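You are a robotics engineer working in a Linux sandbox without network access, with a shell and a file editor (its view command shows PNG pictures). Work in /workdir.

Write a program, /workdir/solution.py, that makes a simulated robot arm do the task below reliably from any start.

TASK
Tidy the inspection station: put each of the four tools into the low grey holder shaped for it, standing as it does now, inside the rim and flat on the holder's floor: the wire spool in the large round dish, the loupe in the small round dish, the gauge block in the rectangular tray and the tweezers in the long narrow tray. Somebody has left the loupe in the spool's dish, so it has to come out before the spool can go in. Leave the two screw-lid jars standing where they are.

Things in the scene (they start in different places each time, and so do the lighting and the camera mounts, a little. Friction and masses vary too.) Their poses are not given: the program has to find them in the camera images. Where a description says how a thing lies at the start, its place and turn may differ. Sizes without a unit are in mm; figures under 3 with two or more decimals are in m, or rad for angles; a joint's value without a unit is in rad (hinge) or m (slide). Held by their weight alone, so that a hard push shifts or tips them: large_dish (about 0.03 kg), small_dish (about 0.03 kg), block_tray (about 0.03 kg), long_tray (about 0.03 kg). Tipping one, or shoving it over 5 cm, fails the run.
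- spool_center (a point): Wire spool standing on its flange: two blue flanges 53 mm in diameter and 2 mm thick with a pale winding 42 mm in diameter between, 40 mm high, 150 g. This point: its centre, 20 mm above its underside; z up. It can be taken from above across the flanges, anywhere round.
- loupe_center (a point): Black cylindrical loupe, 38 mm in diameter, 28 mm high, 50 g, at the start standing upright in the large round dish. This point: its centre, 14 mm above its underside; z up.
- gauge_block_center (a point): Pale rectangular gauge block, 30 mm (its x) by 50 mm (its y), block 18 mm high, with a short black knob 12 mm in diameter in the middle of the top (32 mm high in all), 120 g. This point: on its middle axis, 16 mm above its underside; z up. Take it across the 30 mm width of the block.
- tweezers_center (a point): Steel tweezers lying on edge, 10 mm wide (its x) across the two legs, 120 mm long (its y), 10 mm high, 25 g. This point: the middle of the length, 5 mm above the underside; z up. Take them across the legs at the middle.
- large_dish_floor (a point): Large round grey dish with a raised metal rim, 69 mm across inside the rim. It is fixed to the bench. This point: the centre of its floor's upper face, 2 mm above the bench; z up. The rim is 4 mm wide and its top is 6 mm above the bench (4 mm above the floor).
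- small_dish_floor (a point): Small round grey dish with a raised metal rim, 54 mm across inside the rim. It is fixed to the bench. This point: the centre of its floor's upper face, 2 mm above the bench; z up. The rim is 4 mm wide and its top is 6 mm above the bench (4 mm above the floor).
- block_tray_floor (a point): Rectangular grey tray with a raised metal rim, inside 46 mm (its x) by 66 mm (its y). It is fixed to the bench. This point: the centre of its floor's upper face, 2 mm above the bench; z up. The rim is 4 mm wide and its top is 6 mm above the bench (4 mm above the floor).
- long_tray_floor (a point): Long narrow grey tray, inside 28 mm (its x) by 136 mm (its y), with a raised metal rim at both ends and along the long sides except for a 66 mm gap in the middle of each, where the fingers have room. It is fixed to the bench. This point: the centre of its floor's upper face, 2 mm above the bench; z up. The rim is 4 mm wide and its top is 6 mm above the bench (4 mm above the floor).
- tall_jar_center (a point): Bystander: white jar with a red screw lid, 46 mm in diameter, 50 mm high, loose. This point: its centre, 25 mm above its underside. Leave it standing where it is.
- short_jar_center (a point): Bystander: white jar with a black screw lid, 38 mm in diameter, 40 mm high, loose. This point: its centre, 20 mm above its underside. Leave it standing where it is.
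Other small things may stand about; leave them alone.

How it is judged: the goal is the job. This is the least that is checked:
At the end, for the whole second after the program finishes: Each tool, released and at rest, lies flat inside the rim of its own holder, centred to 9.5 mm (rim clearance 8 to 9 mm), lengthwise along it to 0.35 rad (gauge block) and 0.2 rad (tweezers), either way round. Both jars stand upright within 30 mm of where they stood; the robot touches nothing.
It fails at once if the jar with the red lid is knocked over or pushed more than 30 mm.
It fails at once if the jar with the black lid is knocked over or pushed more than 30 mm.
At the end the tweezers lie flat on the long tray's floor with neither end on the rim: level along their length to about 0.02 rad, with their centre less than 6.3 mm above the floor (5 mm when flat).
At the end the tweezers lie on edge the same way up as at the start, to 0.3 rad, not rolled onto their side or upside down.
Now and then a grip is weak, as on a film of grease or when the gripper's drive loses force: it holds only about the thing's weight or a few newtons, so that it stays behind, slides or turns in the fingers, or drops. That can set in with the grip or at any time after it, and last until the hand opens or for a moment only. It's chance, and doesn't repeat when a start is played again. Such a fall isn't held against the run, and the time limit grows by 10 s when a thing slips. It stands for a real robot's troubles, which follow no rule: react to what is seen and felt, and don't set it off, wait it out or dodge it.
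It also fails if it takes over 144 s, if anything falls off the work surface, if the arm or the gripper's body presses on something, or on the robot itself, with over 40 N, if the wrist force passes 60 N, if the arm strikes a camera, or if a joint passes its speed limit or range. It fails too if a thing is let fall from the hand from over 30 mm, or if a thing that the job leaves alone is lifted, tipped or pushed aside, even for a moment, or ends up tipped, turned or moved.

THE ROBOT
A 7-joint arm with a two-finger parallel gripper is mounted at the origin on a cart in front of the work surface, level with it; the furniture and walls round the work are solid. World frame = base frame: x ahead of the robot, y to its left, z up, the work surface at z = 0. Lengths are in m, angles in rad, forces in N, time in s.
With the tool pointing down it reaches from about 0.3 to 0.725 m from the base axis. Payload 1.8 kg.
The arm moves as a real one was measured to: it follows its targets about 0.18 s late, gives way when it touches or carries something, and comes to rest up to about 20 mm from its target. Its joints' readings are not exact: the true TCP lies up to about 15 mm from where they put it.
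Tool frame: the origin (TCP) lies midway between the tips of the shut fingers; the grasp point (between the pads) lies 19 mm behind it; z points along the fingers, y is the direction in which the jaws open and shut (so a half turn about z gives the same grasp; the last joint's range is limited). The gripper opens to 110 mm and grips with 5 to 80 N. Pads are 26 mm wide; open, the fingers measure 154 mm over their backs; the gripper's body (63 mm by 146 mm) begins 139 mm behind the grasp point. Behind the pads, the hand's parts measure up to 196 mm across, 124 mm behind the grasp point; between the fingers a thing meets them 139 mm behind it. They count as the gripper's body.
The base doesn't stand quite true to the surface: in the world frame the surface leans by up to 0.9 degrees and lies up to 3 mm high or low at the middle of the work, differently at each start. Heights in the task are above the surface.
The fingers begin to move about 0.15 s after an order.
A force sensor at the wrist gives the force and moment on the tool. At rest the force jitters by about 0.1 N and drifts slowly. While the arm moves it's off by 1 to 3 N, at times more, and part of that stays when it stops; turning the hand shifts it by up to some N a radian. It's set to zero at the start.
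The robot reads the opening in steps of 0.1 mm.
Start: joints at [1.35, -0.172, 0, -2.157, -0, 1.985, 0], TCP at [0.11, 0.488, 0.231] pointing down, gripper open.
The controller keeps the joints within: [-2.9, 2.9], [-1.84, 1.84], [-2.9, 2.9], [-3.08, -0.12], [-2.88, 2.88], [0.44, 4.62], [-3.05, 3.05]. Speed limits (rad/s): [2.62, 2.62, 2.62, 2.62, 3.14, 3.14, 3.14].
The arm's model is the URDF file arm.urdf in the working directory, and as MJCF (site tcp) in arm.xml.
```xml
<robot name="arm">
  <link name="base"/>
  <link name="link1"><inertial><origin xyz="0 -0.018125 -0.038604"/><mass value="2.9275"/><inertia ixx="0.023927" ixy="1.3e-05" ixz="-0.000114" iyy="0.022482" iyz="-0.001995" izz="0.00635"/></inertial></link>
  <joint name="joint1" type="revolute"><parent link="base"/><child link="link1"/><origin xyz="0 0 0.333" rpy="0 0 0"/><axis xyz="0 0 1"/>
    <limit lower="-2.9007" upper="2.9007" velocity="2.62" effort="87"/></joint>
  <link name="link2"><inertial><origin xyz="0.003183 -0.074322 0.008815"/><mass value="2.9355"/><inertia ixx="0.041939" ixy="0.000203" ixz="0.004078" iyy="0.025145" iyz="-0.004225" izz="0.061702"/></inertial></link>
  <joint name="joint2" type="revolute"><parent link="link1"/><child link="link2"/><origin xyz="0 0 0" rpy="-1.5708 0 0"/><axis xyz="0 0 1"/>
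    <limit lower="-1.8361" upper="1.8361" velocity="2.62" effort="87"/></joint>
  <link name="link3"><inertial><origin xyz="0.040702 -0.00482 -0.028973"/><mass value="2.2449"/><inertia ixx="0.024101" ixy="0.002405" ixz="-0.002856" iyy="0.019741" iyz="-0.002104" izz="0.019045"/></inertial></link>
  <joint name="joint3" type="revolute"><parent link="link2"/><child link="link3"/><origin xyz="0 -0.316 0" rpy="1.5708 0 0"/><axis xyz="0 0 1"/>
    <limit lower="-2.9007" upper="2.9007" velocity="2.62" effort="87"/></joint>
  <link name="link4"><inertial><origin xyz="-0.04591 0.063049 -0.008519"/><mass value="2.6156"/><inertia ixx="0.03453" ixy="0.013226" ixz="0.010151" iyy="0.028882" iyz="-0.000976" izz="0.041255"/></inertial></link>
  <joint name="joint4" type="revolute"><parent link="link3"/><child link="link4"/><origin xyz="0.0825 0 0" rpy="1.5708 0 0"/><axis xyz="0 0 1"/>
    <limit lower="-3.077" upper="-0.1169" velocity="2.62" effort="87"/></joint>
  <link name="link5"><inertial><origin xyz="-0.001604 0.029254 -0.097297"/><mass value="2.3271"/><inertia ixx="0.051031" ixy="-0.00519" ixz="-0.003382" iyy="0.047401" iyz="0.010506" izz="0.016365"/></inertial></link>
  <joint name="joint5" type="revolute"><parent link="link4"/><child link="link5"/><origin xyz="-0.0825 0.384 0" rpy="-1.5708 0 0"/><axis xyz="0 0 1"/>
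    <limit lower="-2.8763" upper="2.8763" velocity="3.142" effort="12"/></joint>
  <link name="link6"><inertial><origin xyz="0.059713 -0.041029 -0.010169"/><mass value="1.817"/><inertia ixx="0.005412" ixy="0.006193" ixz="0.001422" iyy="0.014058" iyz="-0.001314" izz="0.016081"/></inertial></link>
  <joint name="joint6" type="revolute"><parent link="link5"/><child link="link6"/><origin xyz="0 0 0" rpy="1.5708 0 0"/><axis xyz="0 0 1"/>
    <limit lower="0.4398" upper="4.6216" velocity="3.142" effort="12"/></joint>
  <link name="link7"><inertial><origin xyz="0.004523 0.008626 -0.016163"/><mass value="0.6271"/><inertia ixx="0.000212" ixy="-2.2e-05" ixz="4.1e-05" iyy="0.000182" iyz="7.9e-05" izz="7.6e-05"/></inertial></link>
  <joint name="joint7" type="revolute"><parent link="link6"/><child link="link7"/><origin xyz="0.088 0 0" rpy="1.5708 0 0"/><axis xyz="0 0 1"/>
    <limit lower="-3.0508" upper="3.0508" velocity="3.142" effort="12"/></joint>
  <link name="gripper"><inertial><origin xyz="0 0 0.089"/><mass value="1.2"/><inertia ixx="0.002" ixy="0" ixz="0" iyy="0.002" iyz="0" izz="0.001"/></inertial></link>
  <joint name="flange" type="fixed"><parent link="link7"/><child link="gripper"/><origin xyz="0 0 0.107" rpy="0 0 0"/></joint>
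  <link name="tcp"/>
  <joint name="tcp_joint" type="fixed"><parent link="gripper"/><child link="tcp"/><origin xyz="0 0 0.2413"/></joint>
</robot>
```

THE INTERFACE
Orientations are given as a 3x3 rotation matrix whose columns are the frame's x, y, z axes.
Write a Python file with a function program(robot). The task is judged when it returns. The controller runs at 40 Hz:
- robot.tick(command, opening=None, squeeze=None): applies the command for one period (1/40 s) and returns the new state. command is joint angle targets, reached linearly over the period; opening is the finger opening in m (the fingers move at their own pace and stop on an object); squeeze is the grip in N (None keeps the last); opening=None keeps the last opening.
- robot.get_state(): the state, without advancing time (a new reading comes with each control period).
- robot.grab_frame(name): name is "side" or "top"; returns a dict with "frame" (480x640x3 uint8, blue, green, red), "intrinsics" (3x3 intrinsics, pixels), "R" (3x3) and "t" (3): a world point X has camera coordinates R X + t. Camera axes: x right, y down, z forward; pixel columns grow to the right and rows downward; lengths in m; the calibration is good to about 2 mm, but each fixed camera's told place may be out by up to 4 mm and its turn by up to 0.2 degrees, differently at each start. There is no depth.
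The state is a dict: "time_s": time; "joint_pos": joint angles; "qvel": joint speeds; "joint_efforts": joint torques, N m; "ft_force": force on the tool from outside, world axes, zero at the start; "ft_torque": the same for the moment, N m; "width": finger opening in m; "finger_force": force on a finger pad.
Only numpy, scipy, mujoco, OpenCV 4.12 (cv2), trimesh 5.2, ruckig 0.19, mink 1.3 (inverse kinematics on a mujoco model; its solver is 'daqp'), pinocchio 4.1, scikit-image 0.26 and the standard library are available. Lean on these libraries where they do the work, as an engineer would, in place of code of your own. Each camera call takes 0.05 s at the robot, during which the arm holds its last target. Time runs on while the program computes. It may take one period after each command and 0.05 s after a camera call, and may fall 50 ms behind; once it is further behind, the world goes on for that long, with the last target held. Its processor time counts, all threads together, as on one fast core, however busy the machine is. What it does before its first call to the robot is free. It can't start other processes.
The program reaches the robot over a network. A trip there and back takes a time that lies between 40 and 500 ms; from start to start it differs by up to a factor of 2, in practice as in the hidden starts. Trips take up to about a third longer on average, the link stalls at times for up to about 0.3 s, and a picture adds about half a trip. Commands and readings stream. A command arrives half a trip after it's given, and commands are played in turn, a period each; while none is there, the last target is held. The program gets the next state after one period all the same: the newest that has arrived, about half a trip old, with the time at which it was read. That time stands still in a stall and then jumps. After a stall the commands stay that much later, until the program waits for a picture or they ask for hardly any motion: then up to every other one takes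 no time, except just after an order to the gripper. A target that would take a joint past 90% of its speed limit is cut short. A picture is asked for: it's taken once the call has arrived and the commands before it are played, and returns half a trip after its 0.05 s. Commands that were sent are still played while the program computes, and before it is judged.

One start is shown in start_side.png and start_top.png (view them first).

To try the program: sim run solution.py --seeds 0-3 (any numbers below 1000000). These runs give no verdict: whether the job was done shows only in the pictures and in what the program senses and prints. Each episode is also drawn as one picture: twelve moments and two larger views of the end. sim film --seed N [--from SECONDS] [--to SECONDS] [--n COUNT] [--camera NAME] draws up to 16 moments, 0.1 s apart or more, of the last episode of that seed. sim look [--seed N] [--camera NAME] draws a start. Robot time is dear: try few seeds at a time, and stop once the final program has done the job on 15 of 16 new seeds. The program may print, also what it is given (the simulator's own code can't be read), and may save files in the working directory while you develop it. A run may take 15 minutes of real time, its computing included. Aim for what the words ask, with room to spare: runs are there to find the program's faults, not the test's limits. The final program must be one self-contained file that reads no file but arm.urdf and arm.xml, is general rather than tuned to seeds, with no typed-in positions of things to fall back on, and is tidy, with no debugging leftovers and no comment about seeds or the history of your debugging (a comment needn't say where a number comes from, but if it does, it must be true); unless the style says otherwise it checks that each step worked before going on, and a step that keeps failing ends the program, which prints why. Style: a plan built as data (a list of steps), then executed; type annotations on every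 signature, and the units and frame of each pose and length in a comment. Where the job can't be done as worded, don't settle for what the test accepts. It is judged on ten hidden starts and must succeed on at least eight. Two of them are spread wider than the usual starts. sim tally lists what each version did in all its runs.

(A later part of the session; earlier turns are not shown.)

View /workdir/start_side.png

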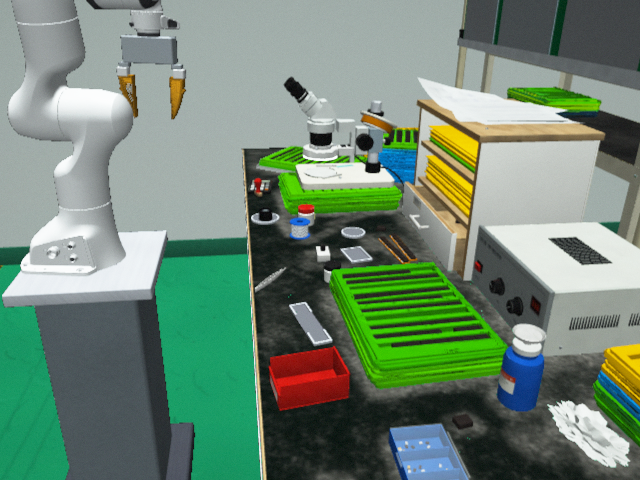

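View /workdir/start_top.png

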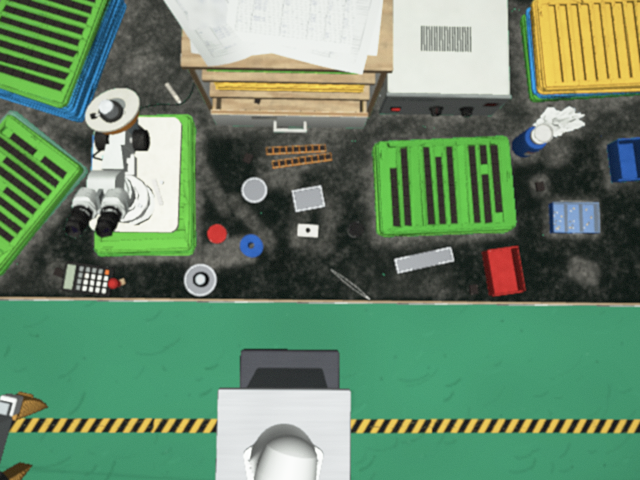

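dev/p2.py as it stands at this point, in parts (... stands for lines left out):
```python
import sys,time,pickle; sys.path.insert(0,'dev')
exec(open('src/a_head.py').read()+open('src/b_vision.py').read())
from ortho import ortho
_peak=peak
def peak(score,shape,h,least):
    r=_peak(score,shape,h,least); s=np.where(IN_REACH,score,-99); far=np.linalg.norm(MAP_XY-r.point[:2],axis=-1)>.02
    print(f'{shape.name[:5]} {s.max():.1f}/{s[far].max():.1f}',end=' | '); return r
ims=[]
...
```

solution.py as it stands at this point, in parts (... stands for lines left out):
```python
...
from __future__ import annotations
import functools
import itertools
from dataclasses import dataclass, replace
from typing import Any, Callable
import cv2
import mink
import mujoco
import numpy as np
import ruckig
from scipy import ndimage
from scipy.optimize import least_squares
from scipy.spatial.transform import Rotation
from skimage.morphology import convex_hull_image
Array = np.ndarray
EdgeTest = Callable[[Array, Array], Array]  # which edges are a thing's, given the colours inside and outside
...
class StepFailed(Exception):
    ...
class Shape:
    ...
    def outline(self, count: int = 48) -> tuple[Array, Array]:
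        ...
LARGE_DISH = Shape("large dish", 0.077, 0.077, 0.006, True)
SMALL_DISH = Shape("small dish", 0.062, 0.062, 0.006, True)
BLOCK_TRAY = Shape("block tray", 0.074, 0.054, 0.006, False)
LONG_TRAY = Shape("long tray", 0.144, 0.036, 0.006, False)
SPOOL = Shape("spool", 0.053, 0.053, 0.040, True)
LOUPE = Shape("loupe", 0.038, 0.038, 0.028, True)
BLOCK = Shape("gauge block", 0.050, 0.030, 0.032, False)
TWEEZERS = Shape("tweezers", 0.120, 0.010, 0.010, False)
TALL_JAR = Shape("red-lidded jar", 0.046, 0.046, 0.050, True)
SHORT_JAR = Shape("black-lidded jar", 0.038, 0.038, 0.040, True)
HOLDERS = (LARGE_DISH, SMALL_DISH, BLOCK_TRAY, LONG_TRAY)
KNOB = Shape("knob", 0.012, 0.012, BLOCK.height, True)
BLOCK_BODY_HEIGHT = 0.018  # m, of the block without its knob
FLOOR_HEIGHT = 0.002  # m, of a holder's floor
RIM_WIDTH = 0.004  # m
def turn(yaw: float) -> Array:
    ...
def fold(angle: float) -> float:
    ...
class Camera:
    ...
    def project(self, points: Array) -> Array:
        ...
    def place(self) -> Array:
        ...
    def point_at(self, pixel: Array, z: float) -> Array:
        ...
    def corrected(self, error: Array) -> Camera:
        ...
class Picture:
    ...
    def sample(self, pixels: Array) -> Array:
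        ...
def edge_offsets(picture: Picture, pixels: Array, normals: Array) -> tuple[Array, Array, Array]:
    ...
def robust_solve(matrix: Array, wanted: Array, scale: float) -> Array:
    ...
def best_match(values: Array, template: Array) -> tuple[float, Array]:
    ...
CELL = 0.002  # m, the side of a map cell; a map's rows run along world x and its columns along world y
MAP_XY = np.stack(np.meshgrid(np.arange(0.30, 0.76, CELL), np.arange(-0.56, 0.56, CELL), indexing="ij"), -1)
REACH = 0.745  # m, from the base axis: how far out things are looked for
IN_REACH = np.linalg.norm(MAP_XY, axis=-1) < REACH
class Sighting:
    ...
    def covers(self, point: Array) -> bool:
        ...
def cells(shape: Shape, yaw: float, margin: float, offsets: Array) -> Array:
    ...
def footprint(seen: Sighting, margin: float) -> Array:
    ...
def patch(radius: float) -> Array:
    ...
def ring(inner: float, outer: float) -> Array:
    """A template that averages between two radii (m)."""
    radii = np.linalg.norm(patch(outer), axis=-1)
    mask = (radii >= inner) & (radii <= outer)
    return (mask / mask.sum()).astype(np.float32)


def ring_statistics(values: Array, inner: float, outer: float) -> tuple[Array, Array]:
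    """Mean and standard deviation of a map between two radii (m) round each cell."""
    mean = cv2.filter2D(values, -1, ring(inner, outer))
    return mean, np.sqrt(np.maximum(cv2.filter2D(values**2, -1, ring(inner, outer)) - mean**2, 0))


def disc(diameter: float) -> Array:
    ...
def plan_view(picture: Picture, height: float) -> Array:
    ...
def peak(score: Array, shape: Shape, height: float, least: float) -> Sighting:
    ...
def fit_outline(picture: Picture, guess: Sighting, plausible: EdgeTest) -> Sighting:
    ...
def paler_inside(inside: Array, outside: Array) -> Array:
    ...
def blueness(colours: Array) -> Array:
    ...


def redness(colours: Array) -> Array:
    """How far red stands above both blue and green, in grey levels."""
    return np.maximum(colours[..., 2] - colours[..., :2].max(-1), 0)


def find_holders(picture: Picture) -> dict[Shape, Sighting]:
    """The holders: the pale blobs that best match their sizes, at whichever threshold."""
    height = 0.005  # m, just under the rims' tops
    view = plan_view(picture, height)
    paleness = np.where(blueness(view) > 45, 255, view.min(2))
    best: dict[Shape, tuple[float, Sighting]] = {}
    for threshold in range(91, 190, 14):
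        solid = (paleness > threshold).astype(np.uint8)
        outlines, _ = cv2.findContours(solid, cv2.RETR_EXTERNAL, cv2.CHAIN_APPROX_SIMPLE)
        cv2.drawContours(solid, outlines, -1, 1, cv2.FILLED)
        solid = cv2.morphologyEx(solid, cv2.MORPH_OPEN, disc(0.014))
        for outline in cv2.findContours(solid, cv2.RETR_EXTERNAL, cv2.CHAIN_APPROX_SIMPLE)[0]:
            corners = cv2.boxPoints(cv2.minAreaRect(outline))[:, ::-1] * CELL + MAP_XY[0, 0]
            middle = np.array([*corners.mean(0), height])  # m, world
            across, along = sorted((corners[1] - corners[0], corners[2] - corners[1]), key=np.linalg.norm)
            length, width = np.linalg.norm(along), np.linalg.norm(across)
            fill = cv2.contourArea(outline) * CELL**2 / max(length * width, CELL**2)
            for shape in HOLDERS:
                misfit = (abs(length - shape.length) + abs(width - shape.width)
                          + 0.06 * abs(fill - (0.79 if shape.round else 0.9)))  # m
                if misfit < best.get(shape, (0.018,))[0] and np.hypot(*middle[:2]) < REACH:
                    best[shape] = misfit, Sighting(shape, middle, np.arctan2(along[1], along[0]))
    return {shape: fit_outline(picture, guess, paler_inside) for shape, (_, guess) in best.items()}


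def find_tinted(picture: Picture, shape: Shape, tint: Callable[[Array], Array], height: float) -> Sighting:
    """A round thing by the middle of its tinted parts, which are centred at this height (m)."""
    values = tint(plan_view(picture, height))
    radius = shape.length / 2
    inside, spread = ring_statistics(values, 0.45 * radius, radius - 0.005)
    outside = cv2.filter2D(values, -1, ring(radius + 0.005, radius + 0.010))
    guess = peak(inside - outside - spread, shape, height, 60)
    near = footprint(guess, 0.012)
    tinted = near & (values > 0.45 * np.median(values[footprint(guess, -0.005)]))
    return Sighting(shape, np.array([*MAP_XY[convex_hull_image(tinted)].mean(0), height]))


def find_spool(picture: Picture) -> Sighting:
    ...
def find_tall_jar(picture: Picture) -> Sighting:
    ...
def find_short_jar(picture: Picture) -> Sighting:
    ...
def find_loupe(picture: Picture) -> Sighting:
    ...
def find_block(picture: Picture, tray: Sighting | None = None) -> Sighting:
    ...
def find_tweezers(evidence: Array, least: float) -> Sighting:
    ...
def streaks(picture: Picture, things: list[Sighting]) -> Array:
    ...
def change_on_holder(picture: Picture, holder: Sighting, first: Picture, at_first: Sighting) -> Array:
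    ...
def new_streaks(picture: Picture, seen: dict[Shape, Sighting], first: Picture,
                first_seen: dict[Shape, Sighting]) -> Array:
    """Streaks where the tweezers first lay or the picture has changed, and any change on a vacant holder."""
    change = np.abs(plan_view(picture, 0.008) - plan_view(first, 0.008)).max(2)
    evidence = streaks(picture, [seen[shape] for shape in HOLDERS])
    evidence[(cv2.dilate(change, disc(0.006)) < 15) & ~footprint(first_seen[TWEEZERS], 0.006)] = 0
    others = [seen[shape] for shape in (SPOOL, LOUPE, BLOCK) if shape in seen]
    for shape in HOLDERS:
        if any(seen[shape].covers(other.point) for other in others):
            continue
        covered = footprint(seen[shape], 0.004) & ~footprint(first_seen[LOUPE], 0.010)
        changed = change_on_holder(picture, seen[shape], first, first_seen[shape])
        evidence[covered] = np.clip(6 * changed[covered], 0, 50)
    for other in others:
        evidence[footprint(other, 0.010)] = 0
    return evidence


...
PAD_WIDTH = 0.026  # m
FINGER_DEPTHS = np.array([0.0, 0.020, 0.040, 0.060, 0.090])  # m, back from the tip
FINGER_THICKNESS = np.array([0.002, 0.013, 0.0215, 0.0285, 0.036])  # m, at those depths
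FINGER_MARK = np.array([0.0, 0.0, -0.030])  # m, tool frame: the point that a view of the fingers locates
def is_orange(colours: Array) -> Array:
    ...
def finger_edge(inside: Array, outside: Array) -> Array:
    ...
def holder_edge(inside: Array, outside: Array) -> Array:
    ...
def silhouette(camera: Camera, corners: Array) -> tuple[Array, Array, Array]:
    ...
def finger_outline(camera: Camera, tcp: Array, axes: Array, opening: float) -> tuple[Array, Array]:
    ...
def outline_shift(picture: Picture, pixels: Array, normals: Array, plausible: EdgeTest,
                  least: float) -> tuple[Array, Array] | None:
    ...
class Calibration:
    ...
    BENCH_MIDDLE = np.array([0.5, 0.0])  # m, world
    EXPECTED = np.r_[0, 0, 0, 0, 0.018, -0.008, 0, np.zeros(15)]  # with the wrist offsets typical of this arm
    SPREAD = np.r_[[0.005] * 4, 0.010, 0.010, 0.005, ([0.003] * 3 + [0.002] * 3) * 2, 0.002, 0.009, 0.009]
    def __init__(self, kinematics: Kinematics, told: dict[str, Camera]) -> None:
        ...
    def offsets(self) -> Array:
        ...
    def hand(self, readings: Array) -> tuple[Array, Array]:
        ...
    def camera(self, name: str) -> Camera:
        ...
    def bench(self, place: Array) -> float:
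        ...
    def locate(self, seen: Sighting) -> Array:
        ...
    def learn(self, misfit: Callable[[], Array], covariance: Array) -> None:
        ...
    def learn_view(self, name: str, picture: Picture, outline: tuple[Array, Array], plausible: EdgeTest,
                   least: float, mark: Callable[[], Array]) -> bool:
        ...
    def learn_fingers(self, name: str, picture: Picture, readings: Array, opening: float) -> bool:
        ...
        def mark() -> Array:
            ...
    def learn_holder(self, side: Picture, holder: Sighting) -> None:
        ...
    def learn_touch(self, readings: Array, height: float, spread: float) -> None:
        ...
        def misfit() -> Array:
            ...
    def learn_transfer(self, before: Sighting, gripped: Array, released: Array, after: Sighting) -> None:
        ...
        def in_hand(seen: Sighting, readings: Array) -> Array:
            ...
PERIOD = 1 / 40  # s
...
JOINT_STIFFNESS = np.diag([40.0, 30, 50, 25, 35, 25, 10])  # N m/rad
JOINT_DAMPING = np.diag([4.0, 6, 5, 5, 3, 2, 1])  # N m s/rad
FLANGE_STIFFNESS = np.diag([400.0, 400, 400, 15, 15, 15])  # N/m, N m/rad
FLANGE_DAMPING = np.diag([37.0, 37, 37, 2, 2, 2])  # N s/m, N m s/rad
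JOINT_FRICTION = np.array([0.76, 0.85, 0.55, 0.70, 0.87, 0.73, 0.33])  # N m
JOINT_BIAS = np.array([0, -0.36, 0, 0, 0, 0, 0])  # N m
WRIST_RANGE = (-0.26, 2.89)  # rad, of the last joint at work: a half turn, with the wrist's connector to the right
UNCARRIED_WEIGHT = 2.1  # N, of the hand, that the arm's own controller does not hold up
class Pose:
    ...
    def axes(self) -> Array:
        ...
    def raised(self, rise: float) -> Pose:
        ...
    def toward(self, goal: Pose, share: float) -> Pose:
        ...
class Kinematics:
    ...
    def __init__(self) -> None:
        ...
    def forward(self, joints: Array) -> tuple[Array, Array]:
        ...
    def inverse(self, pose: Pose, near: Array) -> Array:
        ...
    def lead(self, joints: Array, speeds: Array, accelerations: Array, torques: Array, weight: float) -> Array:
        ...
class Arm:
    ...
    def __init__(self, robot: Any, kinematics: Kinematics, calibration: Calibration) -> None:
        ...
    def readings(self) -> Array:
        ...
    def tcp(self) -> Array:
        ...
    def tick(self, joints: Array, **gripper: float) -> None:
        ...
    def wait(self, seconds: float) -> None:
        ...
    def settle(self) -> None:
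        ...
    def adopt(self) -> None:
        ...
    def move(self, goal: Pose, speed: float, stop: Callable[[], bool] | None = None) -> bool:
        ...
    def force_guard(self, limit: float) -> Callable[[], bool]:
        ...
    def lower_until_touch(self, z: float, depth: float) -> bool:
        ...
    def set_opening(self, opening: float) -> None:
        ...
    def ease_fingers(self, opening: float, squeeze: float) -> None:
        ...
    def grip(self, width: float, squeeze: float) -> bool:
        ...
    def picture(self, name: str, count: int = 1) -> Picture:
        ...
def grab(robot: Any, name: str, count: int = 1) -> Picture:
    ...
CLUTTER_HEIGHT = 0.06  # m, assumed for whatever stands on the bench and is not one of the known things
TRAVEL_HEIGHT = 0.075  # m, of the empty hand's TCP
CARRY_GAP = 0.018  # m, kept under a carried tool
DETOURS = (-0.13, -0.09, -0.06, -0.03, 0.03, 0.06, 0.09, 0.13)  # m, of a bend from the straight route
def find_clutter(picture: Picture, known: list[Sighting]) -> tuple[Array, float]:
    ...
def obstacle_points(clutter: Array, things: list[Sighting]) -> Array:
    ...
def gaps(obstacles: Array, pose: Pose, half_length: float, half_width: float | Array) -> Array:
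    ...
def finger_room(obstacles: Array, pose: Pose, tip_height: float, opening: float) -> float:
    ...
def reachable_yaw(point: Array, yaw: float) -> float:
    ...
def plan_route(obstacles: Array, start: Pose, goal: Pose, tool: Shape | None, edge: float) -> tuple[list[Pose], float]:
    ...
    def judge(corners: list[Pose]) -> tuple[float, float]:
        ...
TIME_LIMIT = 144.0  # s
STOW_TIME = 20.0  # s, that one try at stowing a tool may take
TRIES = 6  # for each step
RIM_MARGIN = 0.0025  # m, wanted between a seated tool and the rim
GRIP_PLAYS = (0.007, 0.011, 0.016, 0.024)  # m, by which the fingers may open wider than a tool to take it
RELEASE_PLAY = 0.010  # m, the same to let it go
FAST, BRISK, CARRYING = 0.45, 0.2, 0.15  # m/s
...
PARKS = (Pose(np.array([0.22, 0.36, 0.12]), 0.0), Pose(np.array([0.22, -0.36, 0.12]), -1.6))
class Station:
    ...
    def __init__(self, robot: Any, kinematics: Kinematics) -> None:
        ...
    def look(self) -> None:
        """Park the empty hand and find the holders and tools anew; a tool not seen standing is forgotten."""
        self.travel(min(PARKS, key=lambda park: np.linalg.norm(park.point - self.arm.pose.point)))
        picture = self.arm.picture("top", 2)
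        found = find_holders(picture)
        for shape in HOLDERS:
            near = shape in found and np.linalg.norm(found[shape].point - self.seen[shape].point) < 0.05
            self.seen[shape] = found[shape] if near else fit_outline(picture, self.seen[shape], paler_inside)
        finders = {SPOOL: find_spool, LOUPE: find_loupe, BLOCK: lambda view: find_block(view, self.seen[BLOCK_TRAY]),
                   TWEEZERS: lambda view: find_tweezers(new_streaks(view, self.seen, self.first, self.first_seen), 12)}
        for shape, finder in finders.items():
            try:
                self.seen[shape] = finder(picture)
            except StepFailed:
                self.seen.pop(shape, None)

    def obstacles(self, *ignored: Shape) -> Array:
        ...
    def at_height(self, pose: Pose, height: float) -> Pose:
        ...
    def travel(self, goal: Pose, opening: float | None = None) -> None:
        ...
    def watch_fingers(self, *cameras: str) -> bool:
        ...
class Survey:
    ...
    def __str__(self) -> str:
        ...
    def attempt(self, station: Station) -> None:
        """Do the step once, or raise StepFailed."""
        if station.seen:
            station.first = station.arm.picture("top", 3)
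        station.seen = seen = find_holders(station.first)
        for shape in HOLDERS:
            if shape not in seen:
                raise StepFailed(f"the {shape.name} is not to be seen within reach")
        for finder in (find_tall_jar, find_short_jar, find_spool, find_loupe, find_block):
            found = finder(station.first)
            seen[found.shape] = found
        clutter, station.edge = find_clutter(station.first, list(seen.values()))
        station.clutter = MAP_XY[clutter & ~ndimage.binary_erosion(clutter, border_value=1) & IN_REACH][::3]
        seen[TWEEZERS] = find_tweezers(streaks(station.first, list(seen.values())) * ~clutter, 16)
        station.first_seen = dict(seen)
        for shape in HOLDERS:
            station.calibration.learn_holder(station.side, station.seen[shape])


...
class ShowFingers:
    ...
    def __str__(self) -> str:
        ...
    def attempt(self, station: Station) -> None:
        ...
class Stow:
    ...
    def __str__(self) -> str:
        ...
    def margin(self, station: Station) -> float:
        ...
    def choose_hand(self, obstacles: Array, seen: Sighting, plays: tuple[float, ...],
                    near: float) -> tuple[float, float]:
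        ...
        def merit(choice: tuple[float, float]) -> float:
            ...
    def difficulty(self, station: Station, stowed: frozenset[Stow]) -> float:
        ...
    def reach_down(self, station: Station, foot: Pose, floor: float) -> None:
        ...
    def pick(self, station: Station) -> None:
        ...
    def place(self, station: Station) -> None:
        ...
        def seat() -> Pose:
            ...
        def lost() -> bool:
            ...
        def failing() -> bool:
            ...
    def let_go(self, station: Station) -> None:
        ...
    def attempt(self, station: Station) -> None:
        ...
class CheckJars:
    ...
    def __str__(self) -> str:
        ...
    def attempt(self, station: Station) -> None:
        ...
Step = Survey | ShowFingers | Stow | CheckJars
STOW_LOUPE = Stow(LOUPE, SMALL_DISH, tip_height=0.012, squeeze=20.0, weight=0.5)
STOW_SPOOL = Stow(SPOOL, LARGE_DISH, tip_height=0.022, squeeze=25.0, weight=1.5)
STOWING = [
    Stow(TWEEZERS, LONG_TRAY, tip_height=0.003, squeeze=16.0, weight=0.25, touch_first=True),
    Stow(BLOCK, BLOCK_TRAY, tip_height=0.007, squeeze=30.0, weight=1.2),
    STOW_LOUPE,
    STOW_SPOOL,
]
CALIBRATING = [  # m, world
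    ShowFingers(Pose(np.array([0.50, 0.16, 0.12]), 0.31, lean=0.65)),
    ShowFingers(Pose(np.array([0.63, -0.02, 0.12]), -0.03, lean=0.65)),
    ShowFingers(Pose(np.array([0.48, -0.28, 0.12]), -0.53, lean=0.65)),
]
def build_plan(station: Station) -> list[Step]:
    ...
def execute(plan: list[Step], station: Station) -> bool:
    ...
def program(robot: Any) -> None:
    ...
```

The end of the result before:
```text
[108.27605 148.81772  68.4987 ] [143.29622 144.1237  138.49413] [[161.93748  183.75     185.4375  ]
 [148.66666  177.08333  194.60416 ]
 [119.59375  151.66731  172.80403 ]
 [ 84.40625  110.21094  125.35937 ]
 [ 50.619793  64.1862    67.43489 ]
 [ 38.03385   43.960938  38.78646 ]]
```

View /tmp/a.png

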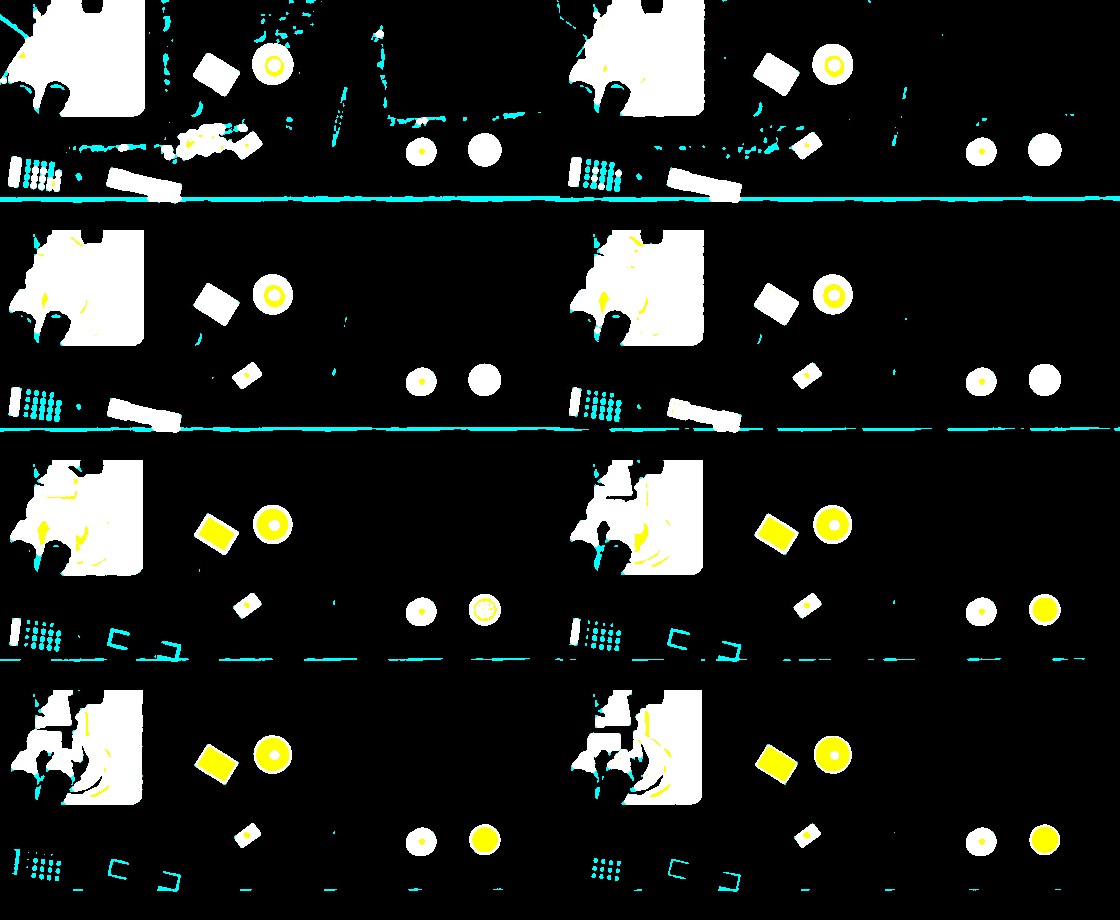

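```bash
cd /workdir && cp solution.py dev/old_solution.py && cat > dev/e60.py <<'E'
import sys; sys.path.insert(0,'dev')
from ed import *
between('src/b_vision.py','def find_holders(','def find_tinted(','''def find_holder(picture: Picture, shape: Shape, allowed: Array = IN_REACH) -> Sighting:
    """A holder, in the allowed map cells: an evenly pale band of its outline with an evenly dark band round it."""
    height = 0.005  # m, just under the rim's top
    paleness = np.minimum(plan_view(picture, height).min(2), 170)
    coarse = cv2.resize(paleness, None, fx=0.5, fy=0.5, interpolation=cv2.INTER_AREA)
    offsets = 2 * patch(np.hypot(shape.length, shape.width) / 4 + 0.005)
    matches = []
    for yaw in [0.0] if shape.round else np.linspace(0, np.pi, round(shape.length / 0.004), endpoint=False):
        floor, rim, gap, around = (cells(shape, yaw, margin, offsets) for margin in (-0.007, -0.001, 0.002, 0.008))
        inside, inside_spread = statistics(coarse, rim & ~floor)
        outside, outside_spread = statistics(coarse, around & ~gap)
        score = np.where(allowed[::2, ::2], inside - outside - 0.5 * (inside_spread + outside_spread), 0)
        matches.append((score.max(), np.unravel_index(score.argmax(), score.shape), yaw))
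    score, (row, column), yaw = max(matches, key=lambda match: match[0])
    if score < 30:
        raise StepFailed(f"the {shape.name} is not to be seen within reach")
    middle = np.array([*MAP_XY[2 * row, 2 * column] + CELL / 2, height])  # m, world
    return fit_outline(picture, Sighting(shape, middle, yaw), paler_inside)


''')
between('src/b_vision.py','def ring_statistics(','def disc(','''def statistics(values: Array, mask: Array) -> tuple[Array, Array]:
    """Mean and standard deviation of a map under a mask centred on each cell."""
    weights = (mask / mask.sum()).astype(np.float32)
    mean = cv2.filter2D(values, -1, weights)
    return mean, np.sqrt(np.maximum(cv2.filter2D(values**2, -1, weights) - mean**2, 0))


''')
import re
s=open('src/b_vision.py').read()
s=re.sub(r'ring_statistics\((\w+), ([^()]*)\)',r'statistics(\1, ring(\2))',s); open('src/b_vision.py','w').write(s)
between('src/f_job.py','        found = find_holders(picture)','        finders = {','''        for shape in HOLDERS:
            self.seen[shape] = find_holder(picture, shape, footprint(self.seen[shape], 0.03))
''')
between('src/f_job.py','        station.seen = seen = find_holders(','        for finder in (','''        station.seen = seen = {shape: find_holder(station.first, shape) for shape in HOLDERS}
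''')
E
cat dev/ed.py; python dev/e60.py; cat src/[a-f]_*.py > solution.py; grep -n "statistics\|find_holder" solution.py
cat > dev/h3.py <<'E'
import sys,pickle,glob,time; sys.path.insert(0,'.'); sys.path.insert(0,'dev')
import old_solution as O
SC=[]
exec(open('solution.py').read().replace('    if score < 30:','    SC.append(round(float(score)))\n    if 0:'))
def one(tag,f,im,second=True):
    P=Picture(im,Camera(f['intrinsics'],f['R'],f['t'])); old={k.name:v for k,v in O.find_holders(P).items()}; out=[]; T=0
    for sh in HOLDERS:
        t=time.process_time(); s=find_holder(P,sh); T+=time.process_time()-t; a=SC[-1]
        if second: find_holder(P,sh,IN_REACH&~footprint(s,0.01))
        o=old.get(sh.name); out.append(f"{a:3}/{SC[-1]:3} "+(f"{np.linalg.norm(o.point-s.point)*1e3:.1f} {abs(fold(o.yaw-s.yaw)):.3f}" if o else f"none {s.point.round(3)}"))
    print(tag,' | '.join(out),round(T,2))
for fn in sorted(glob.glob('dev/stills/[0-9]*.pkl')):
    d=pickle.load(open(fn,'rb'))['top']; one(fn[11:].ljust(8),d[0],np.mean([x['frame'] for x in d],0,dtype='f4'))
for fn in sorted(glob.glob('dev/runs/s*.pkl')):
    log,pics=pickle.load(open(fn,'rb')); f=[f for n,f,s in pics if n=='top'][-1]; one(fn[9:].ljust(8),f,f['frame'].astype('f4'))
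E
python dev/h3.py
```

```text
def sub(fn,*pairs):
    s=open(fn).read()
    for a,b in pairs:
        assert a in s,a
        s=s.replace(a,b)
    open(fn,'w').write(s)
def between(fn,a,b,new):
    s=open(fn).read(); i=s.index(a); j=s.index(b,i) if b else len(s); open(fn,'w').write(s[:i]+new+s[j:])
203:def statistics(values: Array, mask: Array) -> tuple[Array, Array]:
269:def find_holder(picture: Picture, shape: Shape, allowed: Array = IN_REACH) -> Sighting:
278:        inside, inside_spread = statistics(coarse, rim & ~floor)
279:        outside, outside_spread = statistics(coarse, around & ~gap)
293:    inside, spread = statistics(values, ring(0.45 * radius, radius - 0.005))
317:    inside, spread = statistics(purple, ring(0, 0.016))
320:    roughness = statistics(grey, ring(0, 0.015))[1]
329:    lens, lens_spread = statistics(grey, ring(0, 0.010))
330:    barrel, barrel_spread = statistics(grey, ring(0.0145, 0.018))
339:    white, spread = statistics(grey, ring(0.009, 0.012))
938:            self.seen[shape] = find_holder(picture, shape, footprint(self.seen[shape], 0.03))
985:        station.seen = seen = {shape: find_holder(station.first, shape) for shape in HOLDERS}
0.pkl     82/ 21 0.0 0.000 |  83/ 35 0.0 0.000 |  80/ 45 0.0 0.000 |  75/ 20 0.0 0.000 0.66
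1.pkl     87/ 26 0.0 0.000 |  92/ 28 0.0 0.000 |  94/ 53 0.0 0.000 |  74/ 19 0.0 0.000 0.8
10.pkl    87/ 19 0.0 0.000 | 102/ 26 0.0 0.000 |  80/ 49 0.0 0.000 |  69/ 17 0.0 0.000 0.8
11.pkl    90/ 17 0.0 0.000 |  78/ 27 0.0 0.000 |  86/ 48 0.0 0.000 |  62/ 16 0.0 0.000 0.85
12.pkl    85/ 20 0.0 0.000 |  82/ 31 0.0 0.000 | 101/ 50 0.0 0.001 |  66/ 19 0.0 0.000 0.76
13.pkl    79/ 23 0.0 0.000 |  92/ 33 0.0 0.000 |  94/ 45 0.0 0.000 |  74/ 14 0.0 0.000 0.81
14.pkl    85/ 19 0.0 0.000 |  96/ 32 0.0 0.000 |  90/ 45 0.0 0.000 |  74/ 16 0.0 0.000 0.81
15.pkl    95/ 20 0.0 0.000 |  92/ 27 0.0 0.000 |  81/ 45 0.0 0.000 |  75/ 14 0.0 0.000 0.81
16.pkl    95/ 20 0.0 0.000 |  86/ 28 0.0 0.000 |  86/ 50 0.0 0.000 |  94/ 19 0.0 0.000 0.83
17.pkl    82/ 15 0.0 0.000 | 101/ 25 0.0 0.000 |  90/ 45 0.0 0.000 |  84/ 18 0.0 0.000 0.66
18.pkl    77/ 20 0.0 0.000 |  72/ 34 0.0 0.000 |  94/ 50 0.0 0.000 |  81/ 17 0.0 0.000 0.66
19.pkl    86/ 23 0.0 0.000 |  89/ 28 0.0 0.000 |  92/ 47 0.0 0.000 |  85/ 15 0.0 0.000 0.84
2.pkl     73/ 25 0.0 0.000 |  84/ 31 0.0 0.000 |  80/ 47 0.0 0.000 |  72/ 20 0.0 0.000 0.78
20.pkl    72/ 22 0.0 0.000 |  94/ 33 0.0 0.000 |  78/ 49 0.0 0.000 |  57/ 16 none [0.388 0.271 0.005] 0.68
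3.pkl     81/ 15 0.0 0.000 | 100/ 34 0.0 0.000 | 117/ 45 0.0 0.000 |  89/ 18 0.0 0.000 0.82
4.pkl     93/ 19 0.0 0.000 | 105/ 32 0.0 0.000 | 108/ 44 0.0 0.000 |  99/ 18 0.0 0.000 0.77
5.pkl     82/ 20 0.0 0.000 |  97/ 30 0.0 0.000 | 100/ 48 0.0 0.000 | 103/ 17 0.0 0.000 0.8
6.pkl     95/ 17 0.0 0.000 |  97/ 29 0.0 0.000 |  77/ 48 0.0 0.000 |  84/ 15 0.0 0.000 0.83
7.pkl     99/ 18 0.0 0.000 |  83/ 27 0.0 0.000 |  81/ 51 0.0 0.000 |  83/ 20 0.0 0.000 0.81
8.pkl     84/ 22 0.0 0.000 | 107/ 25 0.0 0.000 |  79/ 48 0.0 0.000 |  82/ 20 0.0 0.000 0.8
9.pkl     91/ 18 0.0 0.000 | 103/ 33 0.0 0.000 |  92/ 50 0.0 0.000 | 102/ 17 0.0 0.000 0.88
s0.pkl    83/ 21 0.0 0.000 |  83/ 36 0.0 0.000 |  82/ 44 0.0 0.000 |  74/ 20 0.0 0.000 0.88
s1.pkl    87/ 26 0.0 0.000 |  90/ 27 0.0 0.000 |  92/ 52 0.0 0.000 |  72/ 19 0.0 0.000 0.85
s10.pkl   69/ 20 0.0 0.000 | 103/ 25 0.0 0.000 |  78/ 49 0.0 0.000 |  72/ 18 0.0 0.000 0.9
s100.pkl  57/ 14 0.0 0.000 |  90/ 27 0.0 0.000 |  72/ 38 0.0 0.000 |  70/ 17 0.0 0.000 0.86
s101.pkl  66/ 22 0.0 0.000 | 107/ 24 0.0 0.000 |  86/ 44 0.0 0.000 |  75/ 19 0.0 0.000 0.73
s102.pkl  78/ 20 0.0 0.000 |  92/ 29 0.0 0.000 |  91/ 45 0.0 0.000 |  79/ 16 0.0 0.000 0.82
s103.pkl  71/ 18 0.0 0.000 | 108/ 31 0.0 0.000 |  83/ 39 0.0 0.000 |  91/ 17 0.0 0.000 0.66
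s104.pkl  87/ 13 0.0 0.000 |  87/ 25 0.0 0.000 |  99/ 45 0.0 0.000 |  62/ 18 0.0 0.000 0.76
s105.pkl  58/ 18 0.0 0.000 |  85/ 29 0.0 0.000 |  96/ 44 0.0 0.000 |  83/ 19 0.0 0.000 0.85
s11.pkl   75/ 16 0.0 0.000 |  78/ 32 0.0 0.000 |  92/ 48 0.0 0.000 |  62/ 17 0.0 0.000 0.84
s15.pkl   96/ 19 0.0 0.000 |  93/ 29 0.0 0.000 |  84/ 45 0.0 0.000 |  75/ 14 0.0 0.000 0.84
s2.pkl    74/ 25 0.0 0.000 |  86/ 31 0.0 0.000 |  81/ 47 0.0 0.000 |  72/ 20 0.0 0.000 0.83
s3.pkl    80/ 14 0.0 0.000 | 101/ 35 0.0 0.000 | 119/ 43 0.0 0.000 |  90/ 18 0.0 0.000 0.6
s4.pkl    85/ 19 0.0 0.000 |  97/ 34 0.0 0.000 | 109/ 44 0.0 0.001 | 100/ 19 0.0 0.000 0.62
s5.pkl    47/ 21 0.0 0.000 | 100/ 29 0.0 0.000 | 100/ 48 0.0 0.000 | 103/ 16 0.0 0.000 0.6
s6.pkl    78/ 17 0.0 0.000 |  96/ 29 0.0 0.000 |  77/ 47 0.0 0.000 |  84/ 15 0.0 0.000 0.61
```

```bash
cd /workdir && cat > dev/e61.py <<'E'
import sys; sys.path.insert(0,'dev')
from ed import *
between('src/b_vision.py','def find_holder(','def find_tinted(','''def find_holder(picture: Picture, shape: Shape, allowed: Array = IN_REACH) -> Sighting:
    """A holder, in the allowed map cells: an evenly pale band of its outline with an evenly dark band round it."""
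    height = 0.005  # m, just under the rim's top
    offsets = 2 * patch(np.hypot(shape.length, shape.width) / 4 + 0.005)  # m, world xy, of every other cell
    window = ndimage.find_objects(ndimage.maximum_filter(allowed, 2 * len(offsets)).astype(int))[0]
    paleness = cv2.blur(np.minimum(plan_view(picture, height).min(2), 170), (2, 2))
    paleness, allowed, places = (values[window][::2, ::2] for values in (paleness, allowed, MAP_XY - CELL / 2))
    matches = []
    for yaw in [0.0] if shape.round else np.linspace(0, np.pi, round(shape.length / 0.004), endpoint=False):
        floor, rim, gap, around = (cells(shape, yaw, margin, offsets) for margin in (-0.007, -0.001, 0.002, 0.008))
        inside, inside_spread = statistics(paleness, rim & ~floor)
        outside, outside_spread = statistics(paleness, around & ~gap)
        score = np.where(allowed, inside - outside - 0.5 * (inside_spread + outside_spread), 0)
        matches.append((score.max(), places[np.unravel_index(score.argmax(), score.shape)], yaw))
    score, middle, yaw = max(matches, key=lambda match: match[0])
    if score < 25:
        raise StepFailed(f"the {shape.name} is not to be seen within reach")
    return fit_outline(picture, Sighting(shape, np.array([*middle, height]), yaw), paler_inside)


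''')
sub('src/f_job.py',('''            self.seen[shape] = find_holder(picture, shape, footprint(self.seen[shape], 0.03))
''','''            near = np.linalg.norm(MAP_XY - self.seen[shape].point[:2], axis=-1) < 0.04
            self.seen[shape] = find_holder(picture, shape, near)
'''))
E
python dev/e61.py; cat src/[a-f]_*.py > solution.py; sed -i 's/score < 30/score < 25/' dev/h3.py
sed -i 's/        if second: .*/        t=time.process_time(); s2=find_holder(P,sh,np.linalg.norm(MAP_XY-s.point[:2]-[.01,.013],axis=-1)<.04); T2=time.process_time()-t; assert np.linalg.norm(s2.point-s.point)<3e-4/; s/round(T,2))/round(T,2),round(T2,2))/' dev/h3.py; python dev/h3.py; cat src/e_motion.py
```

```text
0.pkl     75/ 75 0.0 0.000 |  76/ 76 0.0 0.000 |  74/ 76 0.0 0.000 |  67/ 67 0.0 0.000 0.85 0.16
1.pkl     88/ 85 0.0 0.000 |  93/ 92 0.0 0.000 |  95/ 93 0.0 0.000 |  75/ 75 0.0 0.000 0.84 0.15
10.pkl    73/ 79 0.0 0.000 |  95/ 94 0.0 0.000 |  86/ 77 0.0 0.000 |  78/ 75 0.0 0.000 0.88 0.16
11.pkl    77/ 77 0.0 0.000 |  69/ 69 0.0 0.000 |  84/ 83 0.0 0.000 |  61/ 59 0.0 0.000 0.87 0.16
12.pkl    92/ 83 0.0 0.000 |  98/ 82 0.0 0.000 |  89/ 95 0.0 0.000 |  67/ 66 0.0 0.000 0.68 0.15
13.pkl    91/ 86 0.0 0.000 |  86/ 86 0.0 0.000 |  89/ 84 0.0 0.000 |  83/ 74 0.0 0.000 0.7 0.16
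14.pkl    82/ 82 0.0 0.000 |  99/ 98 0.0 0.000 |  79/ 79 0.0 0.000 |  66/ 68 0.0 0.000 0.89 0.15
15.pkl    80/ 85 0.0 0.000 |  92/ 89 0.0 0.000 |  95/ 81 0.0 0.000 |  77/ 77 0.0 0.000 0.74 0.14
16.pkl    91/ 91 0.0 0.000 |  96/ 93 0.0 0.000 |  90/ 90 0.0 0.000 |  82/ 83 0.0 0.000 0.88 0.16
17.pkl    71/ 77 0.0 0.000 |  94/ 94 0.0 0.000 |  79/ 79 0.0 0.000 |  88/ 87 0.0 0.000 0.9 0.14
18.pkl    91/ 77 0.0 0.000 |  75/ 72 0.0 0.000 |  90/ 95 0.0 0.000 |  86/ 77 0.0 0.000 0.78 0.15
19.pkl    89/ 81 0.0 0.000 | 101/ 90 0.0 0.000 |  78/ 82 0.0 0.000 |  79/ 79 0.0 0.000 0.75 0.16
2.pkl     68/ 68 0.0 0.000 |  98/ 88 0.0 0.000 |  89/ 80 0.0 0.000 |  88/ 72 0.0 0.000 0.8 0.16
20.pkl    67/ 67 0.0 0.000 |  94/ 87 0.0 0.000 |  83/ 75 0.0 0.000 |  55/ 55 none [0.388 0.271 0.005] 0.83 0.16
3.pkl     84/ 81 0.0 0.000 |  87/ 93 0.0 0.000 | 104/110 0.0 0.000 |  79/ 82 0.0 0.000 0.83 0.15
4.pkl     81/ 90 0.0 0.000 | 104/101 0.0 0.000 | 100/102 0.0 0.001 |  95/ 98 0.0 0.000 0.86 0.17
5.pkl     90/ 84 0.0 0.000 | 104/101 0.0 0.000 |  91/ 93 0.0 0.000 |  86/ 86 0.0 0.000 0.82 0.16
6.pkl     89/ 94 0.0 0.000 |  96/ 97 0.0 0.000 |  69/ 69 0.0 0.000 |  92/ 84 0.0 0.000 0.68 0.14
7.pkl     95/ 94 0.0 0.000 |  93/ 87 0.0 0.000 |  82/ 77 0.0 0.000 |  78/ 79 0.0 0.000 0.87 0.16
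8.pkl     92/ 84 0.0 0.000 | 105/107 0.0 0.000 |  81/ 79 0.0 0.000 |  73/ 73 0.0 0.000 0.79 0.15
9.pkl     88/ 88 0.0 0.000 | 100/100 0.0 0.000 |  87/ 92 0.0 0.000 |  96/101 0.0 0.000 0.66 0.11
s0.pkl    75/ 76 0.0 0.000 |  77/ 77 0.0 0.000 |  72/ 72 0.0 0.000 |  66/ 66 0.0 0.000 0.64 0.12
s1.pkl    89/ 86 0.0 0.000 |  92/ 90 0.0 0.000 |  95/ 95 0.0 0.000 |  74/ 74 0.0 0.000 0.61 0.11
s10.pkl   80/ 71 0.0 0.000 |  95/101 0.0 0.000 |  77/ 75 0.0 0.000 |  73/ 74 0.0 0.000 0.61 0.11
s100.pkl  66/ 62 0.0 0.000 |  96/ 90 0.0 0.000 |  75/ 72 0.0 0.000 |  55/ 55 0.0 0.000 0.64 0.11
s101.pkl  71/ 71 0.0 0.000 |  98/105 0.0 0.000 |  80/ 84 0.0 0.000 |  78/ 78 0.0 0.000 0.6 0.11
s102.pkl  67/ 74 0.0 0.000 |  86/ 85 0.0 0.000 |  96/ 91 0.0 0.000 |  73/ 74 0.0 0.000 0.84 0.11
s103.pkl  62/ 69 0.0 0.000 | 103/103 0.0 0.000 |  95/ 89 0.0 0.000 |  83/ 83 0.0 0.000 0.8 0.17
s104.pkl  87/ 87 0.0 0.000 | 105/ 95 0.0 0.000 |  96/ 99 0.0 0.000 |  65/ 62 0.0 0.000 0.83 0.12
s105.pkl  58/ 58 0.0 0.000 |  93/ 85 0.0 0.000 |  84/ 85 0.0 0.000 |  74/ 74 0.0 0.000 0.64 0.13
s11.pkl   56/ 56 0.0 0.000 |  66/ 66 0.0 0.000 |  81/ 82 0.0 0.000 |  61/ 59 0.0 0.000 0.83 0.15
s15.pkl   80/ 85 0.0 0.000 |  93/ 90 0.0 0.000 |  88/ 88 0.0 0.000 |  77/ 77 0.0 0.000 0.82 0.15
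s2.pkl    69/ 69 0.0 0.000 |  94/ 88 0.0 0.000 |  90/ 81 0.0 0.000 |  88/ 72 0.0 0.000 0.9 0.14
s3.pkl    81/ 80 0.0 0.000 |  88/ 92 0.0 0.000 | 102/110 0.0 0.000 |  79/ 83 0.0 0.000 0.77 0.14
s4.pkl    68/ 74 0.0 0.000 | 101/ 91 0.0 0.000 | 101/102 0.0 0.000 |  95/ 99 0.0 0.000 0.79 0.14
s5.pkl    58/ 54 0.0 0.000 | 104/104 0.0 0.000 |  91/ 92 0.0 0.000 |  86/ 86 0.0 0.000 0.77 0.14
s6.pkl    82/ 76 0.0 0.000 |  97/ 86 0.0 0.000 |  70/ 70 0.0 0.000 |  82/ 87 0.0 0.000 0.82 0.15

class Arm:
    """Straight-line moves of the true TCP, with the arm's lag and friction fed forward."""

    def __init__(self, robot: Any, kinematics: Kinematics, calibration: Calibration) -> None:
        self.robot, self.kinematics, self.calibration = robot, kinematics, calibration
        self.state = robot.get_state()
        self.joints = self.readings.copy()  # rad, as read: where the arm is meant to be
        self.speeds = np.zeros(7)  # rad/s
        self.opening = self.state["width"]  # m, as last ordered
        self.load = 0.0  # N, the weight in the hand
        tcp, axes = calibration.hand(self.joints)
        self.pose = Pose(tcp, np.arctan2(axes[1, 0], axes[0, 0]))  # where the hand is meant to be

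    @property
    def readings(self) -> Array:
        """The joint angles as last read (rad)."""
        return self.state["joint_pos"]

    @property
    def tcp(self) -> Array:
        """Where the TCP was last (m, world)."""
        return self.calibration.hand(self.readings)[0]

    def tick(self, joints: Array, **gripper: float) -> None:
        """Send the target that brings the joints to these readings (rad) in one period."""
        speeds = (joints - self.joints) / PERIOD
        torques = JOINT_FRICTION * np.tanh(speeds / 0.003) + JOINT_BIAS
        accelerations = (speeds - self.speeds) / PERIOD
        lead = self.kinematics.lead(joints, speeds, accelerations, torques, UNCARRIED_WEIGHT + self.load)
        self.joints, self.speeds = joints, speeds
        self.state = self.robot.tick(joints + lead, **gripper)

    def wait(self, seconds: float) -> None:
        """Hold the present target."""
        for _ in range(round(seconds / PERIOD)):
            self.tick(self.joints)

    def settle(self) -> None:
        """Hold for the link's delay, and then until fresh readings show the arm at rest."""
        self.wait(0.3)
        still = 0
        for _ in range(40):
            before = self.state["time_s"]
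            self.tick(self.joints)
            still = still + (self.state["time_s"] > before) if np.abs(self.state["qvel"]).max() < 0.015 else 0
            if still >= 4:
                return

    def adopt(self) -> None:
        """Take the place where the resting arm is for where it is meant to be, which ends any pressing."""
        self.joints = self.readings.copy()
        self.pose = replace(self.pose, point=self.tcp)

    def move(self, goal: Pose, speed: float, stop: Callable[[], bool] | None = None) -> bool:
        """Move straight to a pose at up to speed (m/s); False if stop() ended the move."""
        start, offsets = self.pose, self.calibration.offsets
        solved = self.kinematics.inverse(start, self.joints + offsets)
        gap = self.joints + offsets - solved  # left by a new calibration or by adopt(); closed along the way
        spans = np.abs([np.linalg.norm(goal.point - start.point), goal.yaw - start.yaw, goal.lean - start.lean])
        spans = np.maximum(spans, [0.004, 0.01, 0.01])  # m, rad, rad
        rates = np.array([[speed, 1.0, 6.0], [1.5, 4.0, 20.0], [0.8, 2.0, 10.0]])  # speed, acceleration, jerk of each
        limits = rates / spans[:, None]
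        wish, trajectory = ruckig.InputParameter(1), ruckig.Trajectory(1)
        wish.current_position, wish.target_position = [0.0], [1.0]
        wish.max_velocity, wish.max_acceleration, wish.max_jerk = limits.min(0)[:, None].tolist()
        ruckig.Ruckig(1).calculate(wish, trajectory)
        for time in np.arange(PERIOD, trajectory.duration + PERIOD, PERIOD):
            share = trajectory.at_time(min(time, trajectory.duration))[0][0]
            self.pose = start.toward(goal, share)
            solved = self.kinematics.inverse(self.pose, solved)
            self.tick(solved + (1 - share) * gap - offsets)
            if stop is not None and stop():
                self.speeds = np.zeros(7)
                return False
        return True

    def force_guard(self, limit: float) -> Callable[[], bool]:
        """A test of whether the upward force on the hand has grown by limit (N) from what it is now."""
        resting = self.state["ft_force"][2]
        return lambda: self.state["ft_force"][2] - resting > limit

    def lower_until_touch(self, z: float, depth: float) -> bool:
        """Lower the TCP to where contact is expected (m, world z) and up to depth (m) further; True on contact."""
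        touching, pressing = self.force_guard(1.5), self.force_guard(6.0)
        if self.pose.point[2] > z + 0.025:
            self.move(self.pose.raised(z + 0.015 - self.pose.point[2]), 0.08, pressing)
        for under in np.arange(0.006, depth + 0.001, 0.006):
            if not pressing():
                self.move(self.pose.raised(z - under - self.pose.point[2]), 0.025, pressing)
            self.settle()
            if self.tcp[2] - self.pose.point[2] > 0.002 and touching():
                self.adopt()
                return True
        return False

    def set_opening(self, opening: float) -> None:
        """Order the fingers to an opening (m) at their own pace."""
        self.opening = opening
        self.tick(self.joints, opening=opening)

    def ease_fingers(self, opening: float, squeeze: float) -> None:
        """Bring the fingers slowly to an opening (m), gripping with squeeze (N) whatever stops them."""
        start = self.state["width"]
        for between in np.linspace(start, opening, int(abs(opening - start) / (0.05 * PERIOD)) + 2)[1:]:
            self.tick(self.joints, opening=between, squeeze=squeeze)
        self.opening = opening

    def grip(self, width: float, squeeze: float) -> bool:
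        """Close on a thing of this width (m); False if the fingers do not come to press with squeeze (N)."""
        self.ease_fingers(max(width - 0.010, 0.0), squeeze)
        self.set_opening(0.0)
        firm = 0
        for _ in range(60):
            self.tick(self.joints)
            firm = firm + 1 if self.state["finger_force"] > 0.8 * squeeze else 0
            if firm >= 10:
                return True
        return False

    def picture(self, name: str, count: int = 1) -> Picture:
        """The mean of count pictures from a camera; the state is then that of the last one's moment."""
        picture = grab(self.robot, name, count)
        self.state = self.robot.get_state()
        return picture


def grab(robot: Any, name: str, count: int = 1) -> Picture:
    """The mean of count pictures from the camera "top" or "side"."""
    frames = [robot.grab_frame(name) for _ in range(count)]
    image = np.mean([frame["frame"] for frame in frames], axis=0, dtype=np.float32)
    return Picture(image, Camera(frames[0]["intrinsics"], frames[0]["R"], frames[0]["t"]))


# ---------------------------------------------------------------- keeping clear of things

CLUTTER_HEIGHT = 0.06  # m, assumed for whatever stands on the bench and is not one of the known things
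TRAVEL_HEIGHT = 0.075  # m, of the empty hand's TCP
CARRY_GAP = 0.018  # m, kept under a carried tool
DETOURS = (-0.13, -0.09, -0.06, -0.03, 0.03, 0.06, 0.09, 0.13)  # m, of a bend from the straight route


def find_clutter(picture: Picture, known: list[Sighting]) -> tuple[Array, float]:
    """The map cells that are not bench, floor or a known thing, and the bench's front edge (m, world x)."""
    view = cv2.GaussianBlur(plan_view(picture, 0.02), (0, 0), 0.7)
    bench = (view.mean(2) < 140) & (np.ptp(view, axis=2) < 35)
    floor = (view[..., 0] > view[..., 2] + 12) & (view[..., 1] > view[..., 0])
    clutter = ~bench & ~floor
    for seen in known:
        clutter &= ~footprint(seen, 0.010)
    clutter = cv2.morphologyEx(clutter.astype(np.uint8), cv2.MORPH_OPEN, disc(0.012))
    clutter = ndimage.binary_fill_holes(cv2.morphologyEx(clutter, cv2.MORPH_CLOSE, disc(0.024)))
    return clutter, MAP_XY[np.argmin(floor.mean(1) > 0.5), 0, 0]


def obstacle_points(clutter: Array, things: list[Sighting]) -> Array:
    """Rows of x, y (m, world) and height (m) along the edges of the clutter and of these things."""
    rows = [np.c_[clutter, np.full(len(clutter), CLUTTER_HEIGHT)]]
    for seen in things + [replace(seen, shape=KNOB) for seen in things if seen.shape == BLOCK]:
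        height = BLOCK_BODY_HEIGHT if seen.shape == BLOCK else seen.shape.height
        edge = seen.point[:2] + seen.shape.outline(32)[0] @ turn(seen.yaw).T
        rows.append(np.c_[edge, np.full(len(edge), height + FLOOR_HEIGHT)])
    return np.vstack(rows)


def gaps(obstacles: Array, pose: Pose, half_length: float, half_width: float | Array) -> Array:
    """The level distance (m) from each obstacle point to a box round the TCP, sized (m) along tool x and y."""
    local = np.abs((obstacles[:, :2] - pose.point[:2]) @ turn(pose.yaw))
    return np.maximum(local[:, 0] - half_length, local[:, 1] - half_width)


def finger_room(obstacles: Array, pose: Pose, tip_height: float, opening: float) -> float:
    """The least level distance (m) from the open fingers, with their tips at this height (m), to an obstacle."""
    tall = obstacles[obstacles[:, 2] > tip_height]
    backs = opening / 2 + np.interp(tall[:, 2] - tip_height, FINGER_DEPTHS, FINGER_THICKNESS)
    return gaps(tall, pose, PAD_WIDTH / 2, backs).min(initial=1.0)


def reachable_yaw(point: Array, yaw: float) -> float:
    """This yaw, or the one a half turn from it, whichever keeps the wrist in its range at a point (m, world)."""
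    middle = np.arctan2(point[1], point[0]) - np.mean(WRIST_RANGE)
    return middle + fold(yaw - middle)


def plan_route(obstacles: Array, start: Pose, goal: Pose, tool: Shape | None, edge: float) -> tuple[list[Pose], float]:
    """The corners of a route, straight or with up to two bends, and the height (m) of what it passes over.

    The hand holds the tool, or is empty. A bend keeps well behind the bench's front edge (m, world x).
    """
    least = TRAVEL_HEIGHT - CARRY_GAP if tool is None else LARGE_DISH.height
    length, width = (0.0, 0.04) if tool is None else (tool.length, tool.width)  # m, of what is between the jaws
    obstacles = obstacles[obstacles[:, 2] > least + FLOOR_HEIGHT]
    clutter = obstacles[:, 2] >= CLUTTER_HEIGHT

    def judge(corners: list[Pose]) -> tuple[float, float]:
        """A cost for height, length, nearness to clutter and way over things; and the height (m)."""
        height, cost = least, 0.0
        for first, second in zip(corners, corners[1:]):
            span = np.linalg.norm((second.point - first.point)[:2])
            count = 2 + int((span + length / 2 * abs(second.yaw - first.yaw)) / 0.02)
            cost += 0.05 * span + 0.008
            for share in np.linspace(0, 1, count):
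                pose = first.toward(second, share)
                gap = np.minimum(gaps(obstacles, pose, length / 2, width / 2),
                                 gaps(obstacles, pose, PAD_WIDTH / 2, width / 2 + 0.02))
                height = obstacles[gap < 0.012, 2].max(initial=height)
                cost += span / count * (12 * (0.04 - gap[clutter].min(initial=0.04)) + 0.2 * (gap < 0.012).any())
        return cost + height, height

    routes = [[start, goal]]
    nearest = edge if tool is None else edge + 0.04  # m, world x
    span = goal.point - start.point
    sideways = np.array([-span[1], span[0], 0]) / max(np.hypot(*span[:2]), 1e-6)
    for shares, aside in itertools.product(([0.25], [0.5], [0.75], [0.15, 0.85]), DETOURS):
        on_line = [start.toward(goal, share) for share in shares]
        bends = [replace(pose, point=pose.point + aside * sideways) for pose in on_line]
        if all(bend.point[0] > nearest and np.hypot(*bend.point[:2]) < 0.68 for bend in bends):
            routes.append([start, *bends, goal])
    verdicts = [judge(route) for route in routes]
    best = int(np.argmin([cost for cost, _ in verdicts]))
    return routes[best][1:], verdicts[best][1]
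```

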